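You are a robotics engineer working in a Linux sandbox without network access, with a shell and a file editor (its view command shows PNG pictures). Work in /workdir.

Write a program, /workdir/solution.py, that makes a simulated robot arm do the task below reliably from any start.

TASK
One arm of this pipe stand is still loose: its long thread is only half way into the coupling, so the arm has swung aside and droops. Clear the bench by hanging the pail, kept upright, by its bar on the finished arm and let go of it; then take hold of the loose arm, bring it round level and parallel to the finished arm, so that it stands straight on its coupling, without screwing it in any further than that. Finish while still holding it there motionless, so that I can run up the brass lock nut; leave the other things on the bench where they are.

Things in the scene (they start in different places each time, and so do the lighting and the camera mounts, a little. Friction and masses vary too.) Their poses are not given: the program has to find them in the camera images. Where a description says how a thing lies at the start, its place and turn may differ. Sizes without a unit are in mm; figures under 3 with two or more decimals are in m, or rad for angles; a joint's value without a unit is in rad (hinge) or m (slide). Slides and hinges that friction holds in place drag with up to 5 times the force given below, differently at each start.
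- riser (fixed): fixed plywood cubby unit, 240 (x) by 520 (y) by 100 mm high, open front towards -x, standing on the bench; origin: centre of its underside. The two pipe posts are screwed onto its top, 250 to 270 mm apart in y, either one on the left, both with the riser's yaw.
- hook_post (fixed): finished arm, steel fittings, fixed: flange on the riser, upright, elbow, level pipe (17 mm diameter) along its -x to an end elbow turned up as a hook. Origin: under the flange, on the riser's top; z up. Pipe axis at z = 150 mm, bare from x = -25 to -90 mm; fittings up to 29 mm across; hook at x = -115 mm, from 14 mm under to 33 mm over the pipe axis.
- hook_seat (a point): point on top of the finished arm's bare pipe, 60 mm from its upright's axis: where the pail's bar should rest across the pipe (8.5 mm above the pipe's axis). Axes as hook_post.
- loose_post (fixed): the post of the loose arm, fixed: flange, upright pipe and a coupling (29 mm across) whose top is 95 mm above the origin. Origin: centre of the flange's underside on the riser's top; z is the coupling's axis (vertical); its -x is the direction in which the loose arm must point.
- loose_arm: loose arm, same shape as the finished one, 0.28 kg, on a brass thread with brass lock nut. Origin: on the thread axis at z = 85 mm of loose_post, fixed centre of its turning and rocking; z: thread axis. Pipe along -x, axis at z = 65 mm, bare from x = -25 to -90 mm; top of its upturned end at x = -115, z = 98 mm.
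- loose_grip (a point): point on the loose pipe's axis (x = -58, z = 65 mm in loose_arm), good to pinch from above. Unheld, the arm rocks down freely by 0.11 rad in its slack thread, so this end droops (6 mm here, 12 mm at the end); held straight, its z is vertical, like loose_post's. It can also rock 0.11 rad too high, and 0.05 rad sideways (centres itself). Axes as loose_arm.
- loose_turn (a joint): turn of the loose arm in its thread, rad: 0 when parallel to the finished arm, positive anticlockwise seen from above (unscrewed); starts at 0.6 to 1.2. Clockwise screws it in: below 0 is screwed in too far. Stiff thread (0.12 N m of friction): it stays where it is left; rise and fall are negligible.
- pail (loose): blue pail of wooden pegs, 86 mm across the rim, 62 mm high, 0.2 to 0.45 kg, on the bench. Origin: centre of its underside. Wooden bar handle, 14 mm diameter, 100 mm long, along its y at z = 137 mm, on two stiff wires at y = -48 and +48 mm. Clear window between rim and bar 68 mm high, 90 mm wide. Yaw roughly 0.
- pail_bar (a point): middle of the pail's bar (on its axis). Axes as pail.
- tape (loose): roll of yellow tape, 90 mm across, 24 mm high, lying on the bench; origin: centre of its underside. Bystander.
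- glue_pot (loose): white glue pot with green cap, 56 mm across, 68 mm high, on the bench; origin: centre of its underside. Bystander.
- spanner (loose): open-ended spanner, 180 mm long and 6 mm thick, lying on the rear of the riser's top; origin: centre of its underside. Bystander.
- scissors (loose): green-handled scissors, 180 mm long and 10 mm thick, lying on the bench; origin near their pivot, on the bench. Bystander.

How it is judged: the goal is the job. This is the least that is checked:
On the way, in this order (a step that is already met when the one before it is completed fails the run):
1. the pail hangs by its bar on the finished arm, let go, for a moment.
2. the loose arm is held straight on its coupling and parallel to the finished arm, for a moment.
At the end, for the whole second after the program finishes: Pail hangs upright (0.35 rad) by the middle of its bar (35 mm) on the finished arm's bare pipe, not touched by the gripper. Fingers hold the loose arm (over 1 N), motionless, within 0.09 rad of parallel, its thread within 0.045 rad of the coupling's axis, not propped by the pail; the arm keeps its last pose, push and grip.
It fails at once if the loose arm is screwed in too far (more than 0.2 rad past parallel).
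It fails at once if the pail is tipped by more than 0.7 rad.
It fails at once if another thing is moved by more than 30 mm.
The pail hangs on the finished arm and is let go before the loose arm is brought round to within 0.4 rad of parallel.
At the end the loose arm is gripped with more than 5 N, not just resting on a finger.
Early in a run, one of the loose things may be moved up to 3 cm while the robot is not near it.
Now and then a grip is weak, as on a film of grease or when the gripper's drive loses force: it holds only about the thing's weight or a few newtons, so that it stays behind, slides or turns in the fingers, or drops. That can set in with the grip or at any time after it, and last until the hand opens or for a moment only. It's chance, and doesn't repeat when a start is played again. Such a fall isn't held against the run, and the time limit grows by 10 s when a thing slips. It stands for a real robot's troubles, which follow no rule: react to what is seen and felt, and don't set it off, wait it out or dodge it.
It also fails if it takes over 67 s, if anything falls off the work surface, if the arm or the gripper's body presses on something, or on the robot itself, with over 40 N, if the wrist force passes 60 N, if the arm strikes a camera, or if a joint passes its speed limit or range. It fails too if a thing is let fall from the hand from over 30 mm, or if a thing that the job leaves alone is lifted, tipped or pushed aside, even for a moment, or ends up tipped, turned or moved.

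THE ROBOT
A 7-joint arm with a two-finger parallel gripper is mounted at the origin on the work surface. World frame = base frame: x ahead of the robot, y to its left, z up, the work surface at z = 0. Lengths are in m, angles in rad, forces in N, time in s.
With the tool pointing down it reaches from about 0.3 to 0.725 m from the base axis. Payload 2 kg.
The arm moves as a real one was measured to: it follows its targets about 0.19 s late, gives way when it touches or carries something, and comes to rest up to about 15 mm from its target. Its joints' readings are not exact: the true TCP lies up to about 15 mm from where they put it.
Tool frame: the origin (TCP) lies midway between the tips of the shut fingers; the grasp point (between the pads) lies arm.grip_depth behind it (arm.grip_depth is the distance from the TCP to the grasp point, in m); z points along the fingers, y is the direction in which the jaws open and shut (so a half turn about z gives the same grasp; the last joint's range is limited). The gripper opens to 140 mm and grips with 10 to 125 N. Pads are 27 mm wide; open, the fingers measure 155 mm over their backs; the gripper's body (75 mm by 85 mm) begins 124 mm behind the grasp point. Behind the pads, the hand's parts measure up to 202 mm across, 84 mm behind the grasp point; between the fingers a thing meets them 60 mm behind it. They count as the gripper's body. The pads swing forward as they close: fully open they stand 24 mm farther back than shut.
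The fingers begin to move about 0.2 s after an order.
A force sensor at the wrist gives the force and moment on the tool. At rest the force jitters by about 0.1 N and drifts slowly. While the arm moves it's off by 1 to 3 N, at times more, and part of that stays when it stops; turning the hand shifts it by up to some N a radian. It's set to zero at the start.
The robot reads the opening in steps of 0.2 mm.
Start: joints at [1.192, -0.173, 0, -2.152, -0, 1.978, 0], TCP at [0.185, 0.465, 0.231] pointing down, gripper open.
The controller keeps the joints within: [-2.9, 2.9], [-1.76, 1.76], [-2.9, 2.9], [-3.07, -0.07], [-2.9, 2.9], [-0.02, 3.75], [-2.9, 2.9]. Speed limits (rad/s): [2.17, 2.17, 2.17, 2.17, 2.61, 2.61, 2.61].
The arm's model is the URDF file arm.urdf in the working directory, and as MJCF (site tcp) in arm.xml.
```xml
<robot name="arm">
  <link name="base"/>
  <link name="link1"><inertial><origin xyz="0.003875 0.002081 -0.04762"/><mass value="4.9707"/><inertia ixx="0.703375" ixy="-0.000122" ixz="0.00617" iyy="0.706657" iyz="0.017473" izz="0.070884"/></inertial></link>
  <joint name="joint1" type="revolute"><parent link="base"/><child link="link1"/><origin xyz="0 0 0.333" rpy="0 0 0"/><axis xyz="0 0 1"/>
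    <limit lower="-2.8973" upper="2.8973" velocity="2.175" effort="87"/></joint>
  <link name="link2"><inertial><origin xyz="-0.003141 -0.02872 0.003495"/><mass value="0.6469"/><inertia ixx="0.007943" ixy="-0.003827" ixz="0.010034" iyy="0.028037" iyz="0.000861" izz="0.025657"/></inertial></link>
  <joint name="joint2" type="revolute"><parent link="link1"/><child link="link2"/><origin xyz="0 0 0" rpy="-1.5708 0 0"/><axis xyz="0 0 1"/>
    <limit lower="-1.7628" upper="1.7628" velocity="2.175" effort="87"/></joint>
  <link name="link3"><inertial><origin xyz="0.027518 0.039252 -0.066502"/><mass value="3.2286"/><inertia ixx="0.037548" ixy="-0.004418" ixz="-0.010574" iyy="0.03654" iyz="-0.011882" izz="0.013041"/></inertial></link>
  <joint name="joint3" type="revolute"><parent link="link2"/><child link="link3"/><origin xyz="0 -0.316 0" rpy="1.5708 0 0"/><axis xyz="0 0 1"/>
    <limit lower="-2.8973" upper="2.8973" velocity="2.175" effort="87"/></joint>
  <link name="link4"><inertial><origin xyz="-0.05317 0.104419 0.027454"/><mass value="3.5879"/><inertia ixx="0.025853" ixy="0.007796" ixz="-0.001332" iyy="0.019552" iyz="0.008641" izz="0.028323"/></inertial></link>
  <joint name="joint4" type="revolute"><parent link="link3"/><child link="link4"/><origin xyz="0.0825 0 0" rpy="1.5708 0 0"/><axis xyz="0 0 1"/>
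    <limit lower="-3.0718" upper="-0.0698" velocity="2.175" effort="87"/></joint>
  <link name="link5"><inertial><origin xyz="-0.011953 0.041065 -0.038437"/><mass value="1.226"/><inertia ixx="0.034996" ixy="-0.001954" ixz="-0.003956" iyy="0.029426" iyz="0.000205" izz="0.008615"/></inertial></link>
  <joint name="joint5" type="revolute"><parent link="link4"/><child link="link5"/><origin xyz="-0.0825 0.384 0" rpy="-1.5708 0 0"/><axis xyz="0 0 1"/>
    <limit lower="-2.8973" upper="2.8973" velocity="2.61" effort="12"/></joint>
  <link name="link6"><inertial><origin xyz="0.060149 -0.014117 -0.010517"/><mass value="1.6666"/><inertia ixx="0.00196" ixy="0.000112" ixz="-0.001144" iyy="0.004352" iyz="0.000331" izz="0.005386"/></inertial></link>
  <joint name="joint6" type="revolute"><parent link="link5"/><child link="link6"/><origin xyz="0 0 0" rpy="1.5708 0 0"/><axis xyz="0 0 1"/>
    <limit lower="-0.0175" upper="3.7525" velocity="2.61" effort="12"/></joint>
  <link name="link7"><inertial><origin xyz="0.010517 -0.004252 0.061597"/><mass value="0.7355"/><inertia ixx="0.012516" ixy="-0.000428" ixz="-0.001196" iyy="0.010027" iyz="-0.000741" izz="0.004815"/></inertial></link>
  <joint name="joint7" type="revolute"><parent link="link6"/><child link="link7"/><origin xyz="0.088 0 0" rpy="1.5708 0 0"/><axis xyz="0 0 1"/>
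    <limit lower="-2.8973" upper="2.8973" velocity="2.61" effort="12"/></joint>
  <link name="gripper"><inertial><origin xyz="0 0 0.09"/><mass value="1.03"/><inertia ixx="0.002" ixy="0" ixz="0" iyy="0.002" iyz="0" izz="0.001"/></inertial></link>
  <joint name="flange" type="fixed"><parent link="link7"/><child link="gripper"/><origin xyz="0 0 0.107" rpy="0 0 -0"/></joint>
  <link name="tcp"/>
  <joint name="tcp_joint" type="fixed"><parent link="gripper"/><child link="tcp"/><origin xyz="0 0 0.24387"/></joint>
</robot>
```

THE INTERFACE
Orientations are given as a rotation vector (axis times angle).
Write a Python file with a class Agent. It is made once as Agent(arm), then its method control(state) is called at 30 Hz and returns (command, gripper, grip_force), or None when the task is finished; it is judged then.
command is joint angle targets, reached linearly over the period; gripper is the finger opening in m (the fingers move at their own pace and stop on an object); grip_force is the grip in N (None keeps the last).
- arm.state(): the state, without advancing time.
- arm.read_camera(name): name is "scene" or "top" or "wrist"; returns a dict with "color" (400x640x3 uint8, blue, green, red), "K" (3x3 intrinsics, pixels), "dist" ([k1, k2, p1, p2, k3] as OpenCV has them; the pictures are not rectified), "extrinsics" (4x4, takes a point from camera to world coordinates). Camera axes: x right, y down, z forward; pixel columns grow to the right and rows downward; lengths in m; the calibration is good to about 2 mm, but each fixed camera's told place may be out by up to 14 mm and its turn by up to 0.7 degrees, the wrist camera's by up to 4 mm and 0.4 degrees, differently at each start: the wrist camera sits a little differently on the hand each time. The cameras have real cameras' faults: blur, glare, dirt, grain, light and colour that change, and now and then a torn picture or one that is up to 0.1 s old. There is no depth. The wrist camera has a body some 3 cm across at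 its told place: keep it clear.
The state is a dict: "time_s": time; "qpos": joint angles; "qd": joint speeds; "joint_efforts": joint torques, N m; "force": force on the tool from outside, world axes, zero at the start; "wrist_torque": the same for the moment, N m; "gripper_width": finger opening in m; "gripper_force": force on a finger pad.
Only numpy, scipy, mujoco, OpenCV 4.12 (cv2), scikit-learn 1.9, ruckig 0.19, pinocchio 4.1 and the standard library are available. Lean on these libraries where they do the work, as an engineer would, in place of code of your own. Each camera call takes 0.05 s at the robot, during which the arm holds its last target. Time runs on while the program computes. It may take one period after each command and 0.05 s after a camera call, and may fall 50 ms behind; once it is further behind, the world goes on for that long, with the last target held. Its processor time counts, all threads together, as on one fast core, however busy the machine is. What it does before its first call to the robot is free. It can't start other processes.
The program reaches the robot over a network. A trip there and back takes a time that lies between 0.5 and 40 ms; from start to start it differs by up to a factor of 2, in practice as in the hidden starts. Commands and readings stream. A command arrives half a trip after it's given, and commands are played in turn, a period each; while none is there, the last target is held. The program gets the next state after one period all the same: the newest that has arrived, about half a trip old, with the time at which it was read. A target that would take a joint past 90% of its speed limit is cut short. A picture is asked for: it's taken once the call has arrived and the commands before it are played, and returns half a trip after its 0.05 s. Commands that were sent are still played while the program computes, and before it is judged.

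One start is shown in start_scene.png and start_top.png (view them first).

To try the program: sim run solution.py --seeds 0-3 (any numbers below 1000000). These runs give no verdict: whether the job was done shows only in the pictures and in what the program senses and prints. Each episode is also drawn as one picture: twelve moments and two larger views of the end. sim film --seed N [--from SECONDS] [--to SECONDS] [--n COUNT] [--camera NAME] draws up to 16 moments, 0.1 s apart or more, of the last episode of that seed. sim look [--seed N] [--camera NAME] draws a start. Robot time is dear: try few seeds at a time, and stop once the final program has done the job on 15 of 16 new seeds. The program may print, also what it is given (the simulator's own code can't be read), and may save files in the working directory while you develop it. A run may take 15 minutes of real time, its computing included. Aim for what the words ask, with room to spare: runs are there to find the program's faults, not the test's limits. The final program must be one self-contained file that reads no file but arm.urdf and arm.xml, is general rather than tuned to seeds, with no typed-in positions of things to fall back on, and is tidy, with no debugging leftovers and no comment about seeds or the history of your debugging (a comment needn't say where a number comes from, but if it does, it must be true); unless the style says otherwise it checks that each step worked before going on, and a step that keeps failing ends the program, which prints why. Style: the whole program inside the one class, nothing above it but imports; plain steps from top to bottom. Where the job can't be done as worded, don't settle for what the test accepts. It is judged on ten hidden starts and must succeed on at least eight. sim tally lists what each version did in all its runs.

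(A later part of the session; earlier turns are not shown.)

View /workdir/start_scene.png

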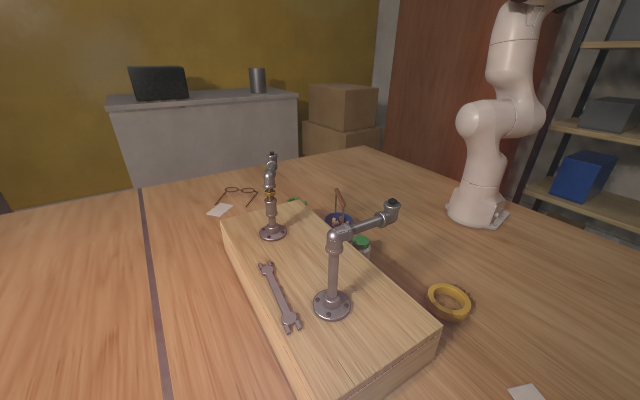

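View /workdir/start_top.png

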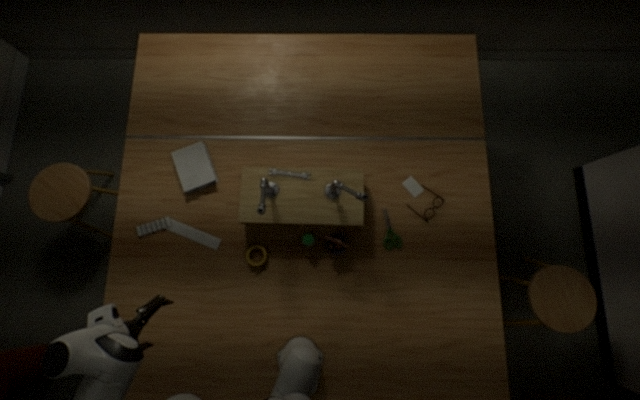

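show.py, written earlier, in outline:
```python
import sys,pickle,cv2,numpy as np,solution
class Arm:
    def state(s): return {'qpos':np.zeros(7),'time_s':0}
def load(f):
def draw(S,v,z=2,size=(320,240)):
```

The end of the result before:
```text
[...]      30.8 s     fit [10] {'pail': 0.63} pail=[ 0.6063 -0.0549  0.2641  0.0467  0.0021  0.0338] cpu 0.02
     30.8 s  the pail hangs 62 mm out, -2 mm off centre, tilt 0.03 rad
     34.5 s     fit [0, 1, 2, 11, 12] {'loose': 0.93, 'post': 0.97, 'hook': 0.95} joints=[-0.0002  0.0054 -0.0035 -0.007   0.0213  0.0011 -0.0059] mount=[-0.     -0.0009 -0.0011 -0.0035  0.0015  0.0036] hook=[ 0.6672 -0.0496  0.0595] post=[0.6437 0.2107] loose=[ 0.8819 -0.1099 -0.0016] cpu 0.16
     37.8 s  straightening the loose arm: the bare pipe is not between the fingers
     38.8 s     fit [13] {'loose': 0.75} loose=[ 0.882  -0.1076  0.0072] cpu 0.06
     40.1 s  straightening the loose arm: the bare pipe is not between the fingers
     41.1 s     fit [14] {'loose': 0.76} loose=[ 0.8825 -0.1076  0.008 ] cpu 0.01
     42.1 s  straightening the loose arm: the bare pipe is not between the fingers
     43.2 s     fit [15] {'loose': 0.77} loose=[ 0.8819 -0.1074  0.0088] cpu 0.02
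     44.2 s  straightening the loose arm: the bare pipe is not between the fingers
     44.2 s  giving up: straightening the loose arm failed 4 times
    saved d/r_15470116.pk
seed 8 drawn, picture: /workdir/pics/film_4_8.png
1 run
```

View /workdir/pics/film_4_8.png

```bash
cd /workdir; python3 show.py d/r_15470116.pk; cat > lg.py <<'E'
import sys;from show import *
np.set_printoptions(precision=3,suppress=True,linewidth=200)
D=pickle.load(open(sys.argv[1],'rb'));S=solution.Agent(Arm());S.known=D['known'];a,b,n=float(sys.argv[2]),float(sys.argv[3]),int(sys.argv[4])
for l in [l for l in D['log'] if a<=l['time_s']<=b][::n]:
    T=S.tool(l['qpos']);G=S.tool(l['goal'])
    print(f"{l['time_s']:.2f}",(T[:3,3]*1000).round(1),'e',((T[:3,3]-G[:3,3])*1000).round(1),(S.turn_between(G,T)*1000).round(),'F',l['force'].round(1),l['wrist_torque'].round(2),f"w {l['gripper_width']*1000:.1f} {l['opening']} g {l['gripper_force']:.1f}")
E
python3 lg.py d/r_15470116.pk 11.3 13.6 2;python3 lg.py d/r_15470116.pk 22 29.6 5; python3 lg.py d/r_15470116.pk 36 38 2
```

View /workdir/m.png

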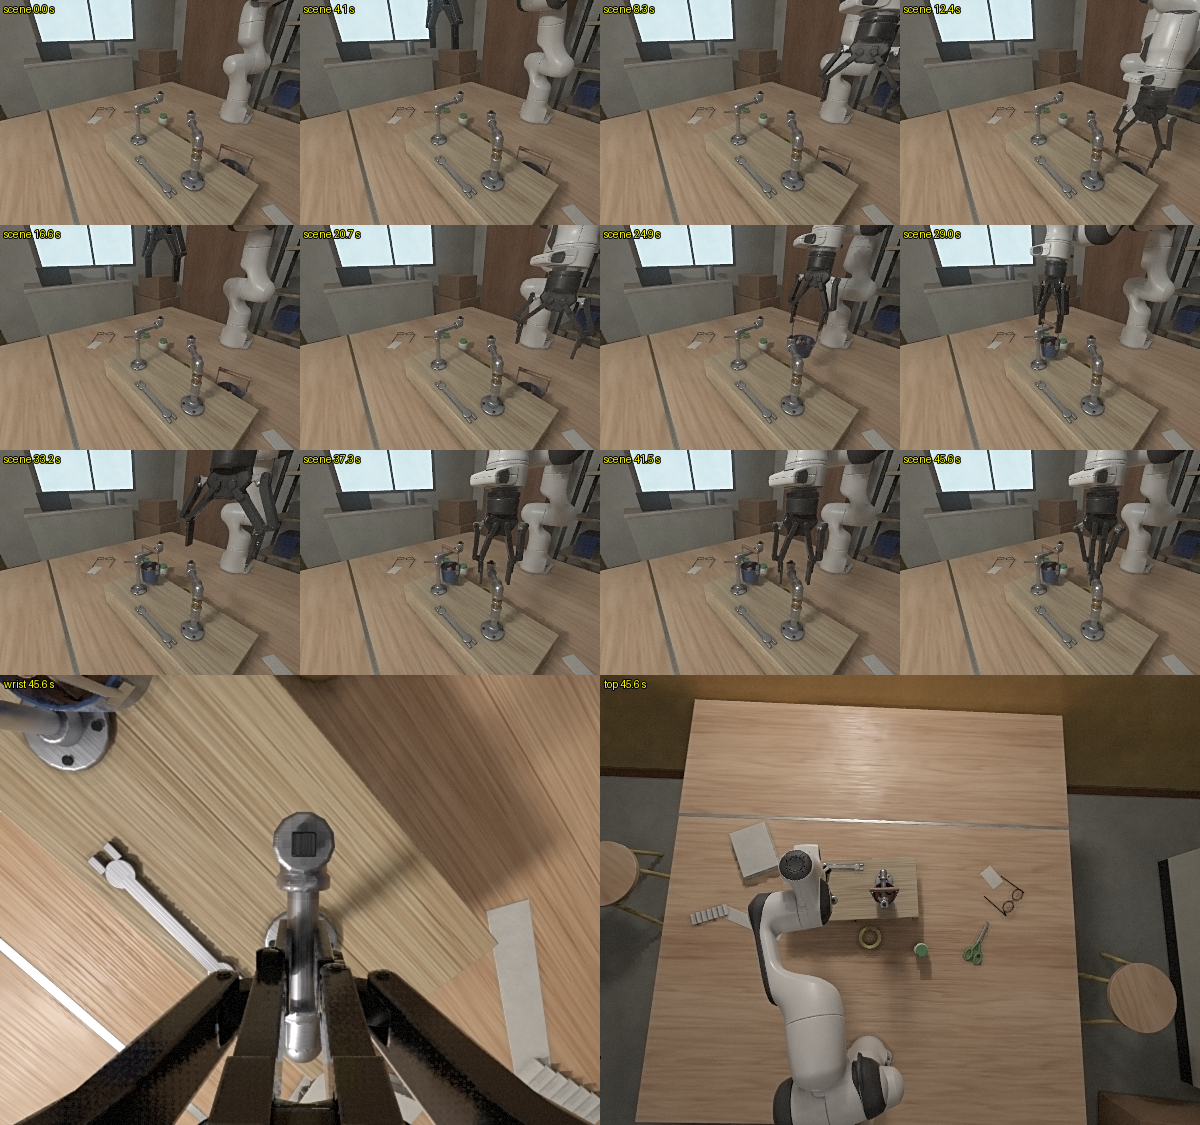

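```text
11.30 [480.1 240.6 102.8] e [-1.3 -0.5 -3.6] [-3.  6.  6.] F [-0.4  2.  -1.2] [-0.04  0.38 -0.03] w 140.0 0.14 g 0.0
11.37 [480.4 240.8 103.4] e [-1.  -0.3 -3. ] [-3.  5.  6.] F [-0.9  1.5 -0.6] [-0.06  0.44 -0.03] w 140.0 0.14 g 0.0
11.43 [481.  241.1 104.5] e [-0.5 -0.1 -1.9] [-2.  3.  6.] F [-0.9  2.1 -0.2] [-0.03  0.36 -0.02] w 140.0 0.14 g 0.0
11.50 [481.4 241.3 105.5] e [-0.1  0.1 -0.8] [-1.  2.  5.] F [-0.9  1.6 -0.6] [-0.07  0.44 -0.03] w 140.0 0.14 g 0.0
11.57 [481.7 241.4 106.4] e [0.2 0.3 0.1] [-0.  0.  5.] F [-0.8  1.7 -0. ] [-0.06  0.4  -0.02] w 140.0 0.14 g 0.0
11.63 [481.9 241.5 107. ] e [0.4 0.4 0.7] [ 0. -1.  5.] F [-0.8  1.7 -0.5] [-0.07  0.4  -0.02] w 140.0 0.14 g 0.0
11.70 [481.9 241.6 107.4] e [0.5 0.4 1. ] [ 1. -1.  4.] F [-0.9  1.5 -0.2] [-0.07  0.43 -0.02] w 140.0 0.0 g 0.0
11.77 [481.9 241.5 107.4] e [0.5 0.4 1.1] [ 1. -1.  4.] F [-1.   1.6 -0.4] [-0.08  0.43 -0.03] w 140.0 0.0 g 0.0
11.83 [481.8 241.5 107.3] e [0.4 0.4 1. ] [ 1. -1.  3.] F [-0.9  1.4 -0.4] [-0.06  0.42 -0.02] w 140.0 0.0 g 0.0
11.90 [481.8 241.5 107.3] e [0.3 0.4 0.9] [ 1. -1.  3.] F [-1.1  1.6 -0.3] [-0.07  0.41 -0.03] w 140.0 0.0 g 0.0
11.97 [481.8 241.5 107.3] e [0.3 0.4 0.9] [ 1. -1.  3.] F [-0.8  1.6 -0.9] [-0.07  0.41 -0.01] w 125.9 0.0 g 0.0
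12.03 [481.8 241.5 107.3] e [0.3 0.4 0.9] [ 1. -1.  2.] F [-0.8  1.7 -0.6] [-0.06  0.4  -0.02] w 109.3 0.0 g 0.0
12.10 [482.8 242.2 108.9] e [1.4 1.1 2.5] [ 2. -4.  2.] F [-1.6  3.3 -0.2] [0.19 1.03 0.03] w 97.4 0.0 g 69.0
12.17 [482.8 242.3 109. ] e [1.4 1.2 2.6] [ 3. -4.  2.] F [-0.8  1.6 -2.7] [-0.18  0.45 -0.04] w 97.4 0.0 g 69.0
12.23 [482.3 242.  108.1] e [0.9 0.9 1.7] [ 2. -3.  2.] F [0.5 3.2 2.1] [ 0.37 -0.04  0.07] w 97.4 0.0 g 69.6
12.30 [482.4 242.1 108.1] e [ 0.9  0.9 -0.1] [ 2. -3.  2.] F [-1.1  2.3  1.7] [0.1  0.34 0.  ] w 97.4 0.0 g 69.5
12.37 [482.4 242.1 108.1] e [ 0.9  0.9 -5.8] [ 2. -3.  2.] F [-0.9  2.3  2. ] [0.08 0.32 0.01] w 97.4 0.0 g 69.5
12.43 [482.4 242.1 108.1] e [  0.9   0.9 -16.4] [ 2. -3.  2.] F [-0.7  2.3  1.9] [0.1  0.3  0.01] w 97.4 0.0 g 69.5
12.50 [482.4 242.1 108.2] e [  0.9   0.9 -31.7] [ 2. -3.  2.] F [-0.4  2.4  0. ] [0.16 0.36 0.01] w 97.4 0.0 g 69.4
12.57 [481.6 241.6 108.4] e [  0.1   0.4 -50.8] [ 0. -1.  1.] F [-0.1  1.8 -4.5] [-0.03  0.34 -0.02] w 97.4 0.0 g 69.0
12.63 [479.3 240.  109.7] e [ -2.3  -1.2 -71.1] [-5.  8.  1.] F [-1.6  1.8 -6.6] [-0.13  0.73 -0.02] w 97.4 0.0 g 69.0
12.70 [477.4 238.5 115.6] e [ -4.2  -2.8 -87.3] [-11.  17.  -0.] F [-1.5  1.8 -7.1] [-0.11  0.75 -0.01] w 97.4 0.0 g 69.0
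12.77 [477.2 237.7 127.8] e [ -4.4  -3.6 -95.8] [-15.  23.  -2.] F [-1.4  2.4 -6.4] [-0.09  0.67 -0.04] w 97.4 0.0 g 69.0
12.83 [472.9 235.  133.7] e [-3.9 -2.2  1.1] [-8. 14.  0.] F [ -1.4   3.5 -22.9] [0.68 1.71 0.13] w 96.0 0.0 g 103.5
12.90 [471.3 234.1 145.3] e [-5.5 -3.1 12.7] [-14.  24.  -0.] F [ -1.4   1.8 -10.7] [ 0.12  1.3  -0.03] w 96.0 0.0 g 104.7
12.97 [474.2 235.4 164.9] e [-2.5 -1.8 32.3] [-12.  18.  -1.] F [-3.1  1.3  3.3] [-0.22  1.92 -0.04] w 96.0 0.0 g 104.9
13.03 [474.7 235.9 170.5] e [-2.1 -1.3 37.9] [-8.  9. -1.] F [-5.6  1.5  5.1] [ 0.05  2.12 -0.02] w 96.0 0.0 g 105.3
13.10 [472.  235.  161.3] e [-4.7 -2.2 28.7] [-8. 10.  1.] F [-2.6  1.5 -1.4] [-0.07  1.   -0.03] w 96.0 0.0 g 105.0
13.17 [469.6 234.2 147.5] e [-7.1 -2.9 15. ] [-9. 14.  2.] F [-1.2  1.8 -5.1] [-0.03  0.64 -0.02] w 96.0 0.0 g 104.9
13.23 [468.1 233.8 135. ] e [-8.6 -3.4  2.5] [-11.  20.   3.] F [-1.6  1.2 -6.7] [-0.03  0.55 -0.01] w 96.0 0.14 g 104.9
13.30 [467.5 233.7 126.3] e [-9.2 -3.4 -6.2] [-13.  25.   3.] F [-0.8  2.6 -5.4] [-0.05  0.5  -0.02] w 96.0 0.14 g 104.8
13.37 [468.2 234.1 122. ] e [ -8.6  -3.  -10.6] [-14.  26.   3.] F [-0.2  2.5 -5. ] [ 0.16  0.21 -0.  ] w 96.0 0.14 g 104.8
13.43 [468.1 233.9 121. ] e [ -8.7  -3.2 -11.6] [-14.  27.   3.] F [-1.9  1.1 -4.6] [-0.18  0.75 -0.04] w 96.0 0.14 g 104.8
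13.50 [468.8 234.2 121.7] e [ -8.   -3.  -10.8] [-14.  26.   3.] F [-1.1  1.3 -0.8] [-0.03  0.35 -0.02] w 110.1 0.14 g 0.0
13.57 [471.  235.  124.3] e [-5.7 -2.1 -8.2] [-11.  21.   2.] F [-1.1  1.3  0.1] [-0.01  0.33 -0.02] w 126.7 0.14 g 0.0
22.02 [460.8 228.4 103.8] e [-0.9  0.1 -1.9] [2. 5. 2.] F [-0.2  1.6 -0.9] [-0.05  0.32 -0.02] w 140.0 0.14 g 0.0
22.18 [461.3 228.6 103.5] e [-0.5  0.2 -2.3] [1. 5. 2.] F [-1.2  1.2 -0.4] [-0.08  0.4  -0.02] w 140.0 0.14 g 0.0
22.35 [462.3 229.  106. ] e [0.6 0.7 0.3] [3. 1. 2.] F [-0.9  1.5 -0.3] [-0.09  0.4  -0.02] w 140.0 0.14 g 0.0
22.52 [462.7 229.1 107.1] e [1.  0.8 1.4] [ 4. -1.  2.] F [-1.   1.7 -0.2] [-0.1   0.41 -0.02] w 140.0 0.0 g 0.0
22.68 [462.6 228.8 106.9] e [0.8 0.5 1.1] [ 3. -1.  2.] F [-1.1  1.6 -0.5] [-0.08  0.42 -0.02] w 140.0 0.0 g 0.0
22.85 [462.4 228.6 106.7] e [0.6 0.2 0.9] [ 2. -1.  1.] F [-3.   5.7  2.3] [1.94 1.   0.25] w 101.0 0.0 g 2.3
23.02 [462.6 229.3 107.6] e [0.9 1.  1.7] [ 2. -3.  2.] F [-1.3  2.1  1.7] [-0.12  0.55 -0.  ] w 97.4 0.0 g 69.0
23.18 [462.6 229.3 107.6] e [  0.9   0.9 -10.5] [ 2. -3.  1.] F [-2.2  1.9  2.9] [-0.04  0.62  0.  ] w 97.4 0.0 g 69.0
23.35 [462.  228.9 107.8] e [  0.2   0.5 -51. ] [ 1. -1.  1.] F [-0.3  1.7 -4.6] [ 0.02  0.26 -0.02] w 97.4 0.0 g 68.5
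23.52 [456.7 225.3 120.4] e [ -5.1  -3.3 -92.9] [-13.  22.  -1.] F [-1.4  0.9 -7.3] [-0.19  0.69 -0.03] w 97.4 0.0 g 68.5
23.68 [459.7 225.1 167.8] e [ -2.2  -3.5 -86.4] [-17.  24.  -4.] F [-0.8  2.1 -4.6] [-0.06  0.46 -0.03] w 97.4 0.0 g 68.5
23.85 [462.  224.7 226.7] e [  0.   -3.9 -39.7] [-13.  10.  -6.] F [-0.9  1.  -3.3] [-0.05  0.43 -0.02] w 97.4 0.0 g 68.5
24.02 [460.7 223.3 262.4] e [-1.3 -3.9 -4.1] [-9. -1. -5.] F [-1.5  0.7 -1.3] [-0.08  0.52 -0.01] w 97.4 0.0 g 68.6
24.18 [460.5 223.2 266.3] e [-2.   7.2 -0.2] [-9. -3.  5.] F [-1.6  1.1 -3.8] [-0.2   0.76 -0.04] w 97.4 0.0 g 68.5
24.35 [460.5 220.9 262.7] e [-3.1 32.2 -4. ] [-12.   4.  28.] F [-1.4  3.1 -4.4] [0.16 0.6  0.02] w 97.4 0.0 g 68.5
24.52 [464.8 203.2 260.1] e [-0.4 56.9 -6.9] [-16.   8.  49.] F [-0.2  3.3 -3.7] [0.27 0.45 0.01] w 97.4 0.0 g 68.5
24.68 [468.3 164.6 257.9] e [ 1.  70.2 -9.4] [-22.  11.  63.] F [-0.5  2.6 -5.5] [ 0.13  0.56 -0.01] w 97.4 0.0 g 68.5
24.85 [469.6 113.7 258.5] e [ 0.1 72.9 -9.1] [-23.  14.  68.] F [-1.9  2.3 -3.3] [ 0.07  0.53 -0.01] w 97.4 0.0 g 68.5
25.02 [469.3  58.1 259.9] e [-2.1 64.4 -7.9] [-22.  15.  62.] F [ 0.1  2.3 -3.3] [-0.02  0.55 -0.04] w 97.4 0.0 g 68.5
25.18 [469.7   6.2 261. ] e [-3.  46.2 -7.1] [-21.  13.  46.] F [-0.3  0.9 -4.4] [-0.1   0.43 -0.03] w 97.4 0.0 g 68.5
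25.35 [468.4 -34.8 261.1] e [-5.  22.7 -7.1] [-19.  13.  25.] F [ 0.2  0.1 -4. ] [-0.16  0.57 -0.06] w 97.4 0.0 g 68.5
25.52 [466.7 -59.2 262. ] e [-6.9  2.4 -6.3] [-19.  12.   7.] F [-1.3  1.2 -4.6] [-0.21  0.63 -0.06] w 97.4 0.0 g 68.5
25.68 [468.1 -65.8 261.8] e [-5.5 -4.2 -6.4] [-18.  12.   1.] F [-0.6  1.1 -3.8] [-0.08  0.57 -0.04] w 97.4 0.0 g 68.5
25.85 [469.6 -65.5 260.6] e [-4.  -3.8 -7.6] [-15.  15.   0.] F [-0.5  2.  -4.4] [ 0.04  0.52 -0.02] w 97.4 0.0 g 68.5
26.10 [470.6 -65.  261.9] e [-4.8 -3.5 -6.3] [-14.  12.  -0.] F [-1.   2.3 -4. ] [ 0.06  0.57 -0.02] w 97.4 0.0 g 68.5
26.27 [471.7 -64.9 263.3] e [-14.3  -4.   -4.9] [-13.  10.  -1.] F [-1.1  2.1 -4.4] [ 0.06  0.6  -0.03] w 97.4 0.0 g 68.5
26.43 [474.9 -65.  266.3] e [-32.1  -5.3  -1.9] [-14.   4.   0.] F [-1.7  2.4 -4.2] [ 0.05  0.76 -0.01] w 97.4 0.0 g 68.5
26.60 [487.6 -64.6 268.7] e [-47.8  -6.5   0.4] [-15.   1.   5.] F [-2.3  2.  -4.9] [ 0.02  0.85 -0.03] w 97.4 0.0 g 68.5
26.77 [511.9 -62.4 269.2] e [-53.2  -6.    0.8] [-14.  -4.   6.] F [-1.9  2.  -3.7] [ 0.05  0.72 -0.02] w 97.4 0.0 g 68.5
26.93 [540.8 -59.4 268.9] e [-48.9  -4.4   0.5] [-11.  -3.   5.] F [-1.9  2.7 -3.7] [ 0.07  0.63 -0.02] w 97.4 0.0 g 68.5
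27.10 [570.3 -57.4 268. ] e [-34.2  -3.3  -0.4] [-10.  -5.   4.] F [-0.2  1.6 -3.7] [ 0.04  0.53 -0.02] w 97.4 0.0 g 68.5
27.27 [593.  -56.3 266.2] e [-16.2  -2.5  -2.2] [-9. -2.  3.] F [-0.1  2.4 -3.9] [ 0.03  0.48 -0.03] w 97.4 0.0 g 68.5
27.43 [605.8 -56.  264.7] e [-3.5 -2.1 -3.4] [-8.  2.  4.] F [-0.5  2.6 -4.3] [ 0.04  0.48 -0.02] w 97.4 0.0 g 68.5
27.60 [609.9 -56.2 264.4] e [ 0.6 -2.4 -0.3] [-8.  3.  4.] F [-0.3  2.  -4.5] [ 0.02  0.41 -0.02] w 97.4 0.0 g 68.5
27.77 [609.8 -55.8 264.3] e [ 0.5 -2.   7.7] [-7.  3.  4.] F [-0.9  2.2 -3.9] [-0.    0.57 -0.02] w 97.4 0.0 g 68.5
27.93 [608.1 -55.1 260.9] e [-1.1 -1.2 14.7] [-4.  7.  3.] F [-1.7  2.  -3.2] [ 0.02  0.76 -0.01] w 97.4 0.0 g 68.5
28.10 [608.6 -54.8 252.8] e [-0.7 -0.9 15.4] [-3.  2.  2.] F [-1.3  1.6 -3.7] [ 0.01  0.58 -0.03] w 97.4 0.0 g 68.5
28.27 [608.2 -54.6 241.9] e [-1.  -0.8  8.9] [-3.  2.  1.] F [-1.1  1.8 -4.3] [ 0.01  0.63 -0.02] w 97.4 0.0 g 68.5
28.43 [610.2 -54.8 236. ] e [ 1.  -1.   3.5] [-3. -1.  1.] F [-0.8  2.2 -2.5] [ 0.01  0.41 -0.02] w 97.4 0.0 g 68.8
28.60 [610.7 -54.8 235.9] e [ 1.5 -1.   3.5] [-3. -3.  0.] F [-1.4  1.8 -1.3] [ 0.01  0.63 -0.02] w 97.4 0.0 g 68.8
28.77 [610.7 -54.8 235.9] e [ 1.5 -1.   3.5] [-3. -3.  0.] F [-1.4  1.9 -1.1] [-0.02  0.63 -0.03] w 97.4 0.0 g 68.8
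28.93 [610.7 -54.8 235.9] e [ 1.5 -0.9  3.5] [-3. -3.  0.] F [-1.5  1.8 -0.6] [-0.06  0.67 -0.03] w 97.4 0.14 g 68.7
29.10 [610.5 -54.7 235.5] e [ 1.3 -0.9  3.1] [-2. -2.  0.] F [-1.2  2.1 -0.9] [ 0.02  0.49 -0.02] w 103.4 0.14 g 0.0
29.27 [611.5 -54.2 235.5] e [ 2.3 -0.3  3. ] [-1. -6. -0.] F [-1.1  2.  -0.1] [ 0.02  0.44 -0.03] w 139.6 0.14 g 0.0
29.43 [611.7 -54.  235.5] e [ 2.4 -0.1  2.2] [-1. -6. -0.] F [-1.   2.1 -0.2] [ 0.02  0.45 -0.02] w 140.0 0.14 g 0.0
29.60 [611.5 -53.9 235.2] e [  1.6  -0.1 -19.9] [-1. -4. -0.] F [-0.9  2.  -0.3] [-0.    0.43 -0.02] w 140.0 0.14 g 0.0
36.02 [607.8 160.3 224.5] e [ 2.1 -4.3 -0.4] [-17.  -2.   5.] F [-0.3  0.4 -0.2] [-0.15  0.22 -0.01] w 70.1 0.07 g 0.0
36.08 [607.5 160.5 225.1] e [ 1.8 -4.1  0.2] [-16.  -3.   5.] F [-0.3  0.2  0. ] [-0.15  0.23 -0.01] w 70.1 0.07 g 0.0
36.15 [607.2 160.7 225.5] e [ 1.5 -4.   0.7] [-15.  -3.   4.] F [-0.5  0.2 -0.3] [-0.15  0.23 -0.02] w 70.1 0.07 g 0.0
36.22 [607.  160.8 225.7] e [ 1.2 -3.8  0.8] [-15.  -3.   4.] F [-0.4  0.4 -0.1] [-0.16  0.24 -0.  ] w 70.1 0.07 g 0.0
36.28 [606.8 161.  225.7] e [ 1.1 -3.6  0.8] [-14.  -3.   4.] F [-0.5  0.4 -0.2] [-0.16  0.23 -0.02] w 70.1 0.07 g 0.0
36.35 [606.6 161.2 225.6] e [ 0.9 -3.4  0.7] [-13.  -3.   4.] F [-0.4  0.6 -0.2] [-0.16  0.24 -0.  ] w 70.1 0.07 g 0.0
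36.42 [606.5 161.4 225.4] e [ 0.8 -3.3  0.5] [-13.  -3.   3.] F [-0.5  0.4 -0.2] [-0.16  0.23 -0.01] w 70.1 0.07 g 0.0
36.48 [606.4 161.6 225.2] e [ 0.7 -3.1  0.3] [-12.  -3.   3.] F [-0.5  0.5 -0.5] [-0.17  0.23 -0.01] w 70.1 0.07 g 0.0
36.55 [606.3 161.8 225.1] e [ 0.6 -2.9  0.2] [-11.  -3.   3.] F [-0.5  0.2 -0.4] [-0.17  0.22 -0.01] w 70.1 0.07 g 0.0
36.62 [606.3 162.  225. ] e [ 0.6 -2.7  0.1] [-11.  -2.   3.] F [-0.4  0.2 -0.3] [-0.17  0.22 -0.01] w 70.1 0.07 g 0.0
36.68 [606.2 162.2 224.9] e [ 0.5 -2.4  0. ] [-10.  -2.   3.] F [-0.5  0.3 -0.4] [-0.17  0.23 -0.01] w 70.1 0.07 g 0.0
36.75 [606.2 162.4 224.9] e [ 0.4 -2.2  0. ] [-9. -2.  3.] F [-0.2  0.3 -0.2] [-0.18  0.22 -0.  ] w 70.1 0.07 g 0.0
36.82 [606.1 162.6 224.9] e [ 0.4 -2.   0. ] [-8. -2.  3.] F [-0.4  0.4 -0.4] [-0.17  0.23 -0.02] w 70.1 0.07 g 0.0
36.88 [606.1 162.8 225. ] e [ 0.4 -1.8  0.1] [-8. -2.  2.] F [-0.5  0.5 -0.2] [-0.16  0.23 -0.01] w 70.1 0.07 g 0.0
36.95 [606. 163. 225.] e [ 0.3 -1.6  0.1] [-7. -2.  2.] F [-0.5  0.2 -0.1] [-0.19  0.23 -0.  ] w 70.1 0.07 g 0.0
37.02 [606.  163.3 225. ] e [ 0.3 -1.4  0.1] [-6. -1.  2.] F [-0.5  0.2 -0.1] [-0.18  0.22 -0.01] w 70.1 0.07 g 0.0
37.08 [605.9 163.4 225. ] e [ 0.2 -1.2  0.1] [-6. -1.  2.] F [-0.5  0.3 -0.1] [-0.18  0.22 -0.  ] w 70.1 0.07 g 0.0
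37.15 [605.9 163.6 225. ] e [ 0.2 -1.   0.1] [-5. -1.  2.] F [-0.4  0.3 -0.2] [-0.17  0.21 -0.02] w 70.1 0.0 g 0.0
37.22 [605.9 163.8 225. ] e [ 0.2 -0.9  0.1] [-4. -1.  2.] F [-0.5  0.2 -0. ] [-0.18  0.21 -0.  ] w 70.1 0.0 g 0.0
37.28 [605.8 163.9 225. ] e [ 0.1 -0.8  0.1] [-4. -1.  1.] F [-0.5  0.3 -0.3] [-0.19  0.23 -0.01] w 70.1 0.0 g 0.0
37.35 [605.8 164.  225. ] e [ 0.1 -0.7  0.1] [-3. -1.  1.] F [-0.5  0.3 -0.2] [-0.17  0.22 -0.01] w 70.1 0.0 g 0.0
37.42 [605.8 164.  225. ] e [ 0.1 -0.6  0.1] [-3. -1.  1.] F [-0.5  0.5 -0.4] [-0.19  0.21 -0.01] w 64.2 0.0 g 0.0
37.48 [605.8 164.1 225. ] e [ 0.1 -0.5  0.2] [-3. -1.  1.] F [-0.3  0.2 -0.3] [-0.18  0.21 -0.  ] w 47.7 0.0 g 0.0
37.55 [605.8 164.1 225.1] e [ 0.1 -0.5  0.2] [-2. -0.  1.] F [-0.5  0.3 -0.4] [-0.19  0.21 -0.  ] w 31.1 0.0 g 0.0
37.62 [605.8 164.3 225.1] e [ 0.1 -0.3  0.2] [-2. -0.  0.] F [-2.4 -3.8  6.7] [-0.99  1.18  0.16] w 14.8 0.0 g 34.3
37.68 [605.8 164.2 225.7] e [ 0.1 -0.4  0.8] [-0. -1. -1.] F [-1.8  0.8 -1.2] [-0.22  0.67  0.03] w 11.7 0.0 g 101.4
37.75 [605.7 164.1 225.5] e [-0.  -0.5  0.6] [-0. -0. -1.] F [-1.5  0.3  0.4] [-0.19  0.54  0.06] w 11.7 0.0 g 101.6
37.82 [605.7 164.1 225.5] e [-0.  -0.5  0.6] [-0. -0. -1.] F [-1.5  0.1  0.4] [-0.31  0.52  0.02] w 11.7 0.07 g 101.6
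37.88 [605.7 164.1 225.5] e [-0.  -0.5  0.6] [-0. -0. -1.] F [-1.5 -0.2  0.6] [-0.32  0.51  0.03] w 11.7 0.07 g 101.6
37.95 [605.7 164.1 225.5] e [-0.  -0.5  0.6] [-0. -0. -1.] F [-1.5  0.1  0.6] [-0.3   0.53  0.03] w 11.7 0.07 g 101.6
```

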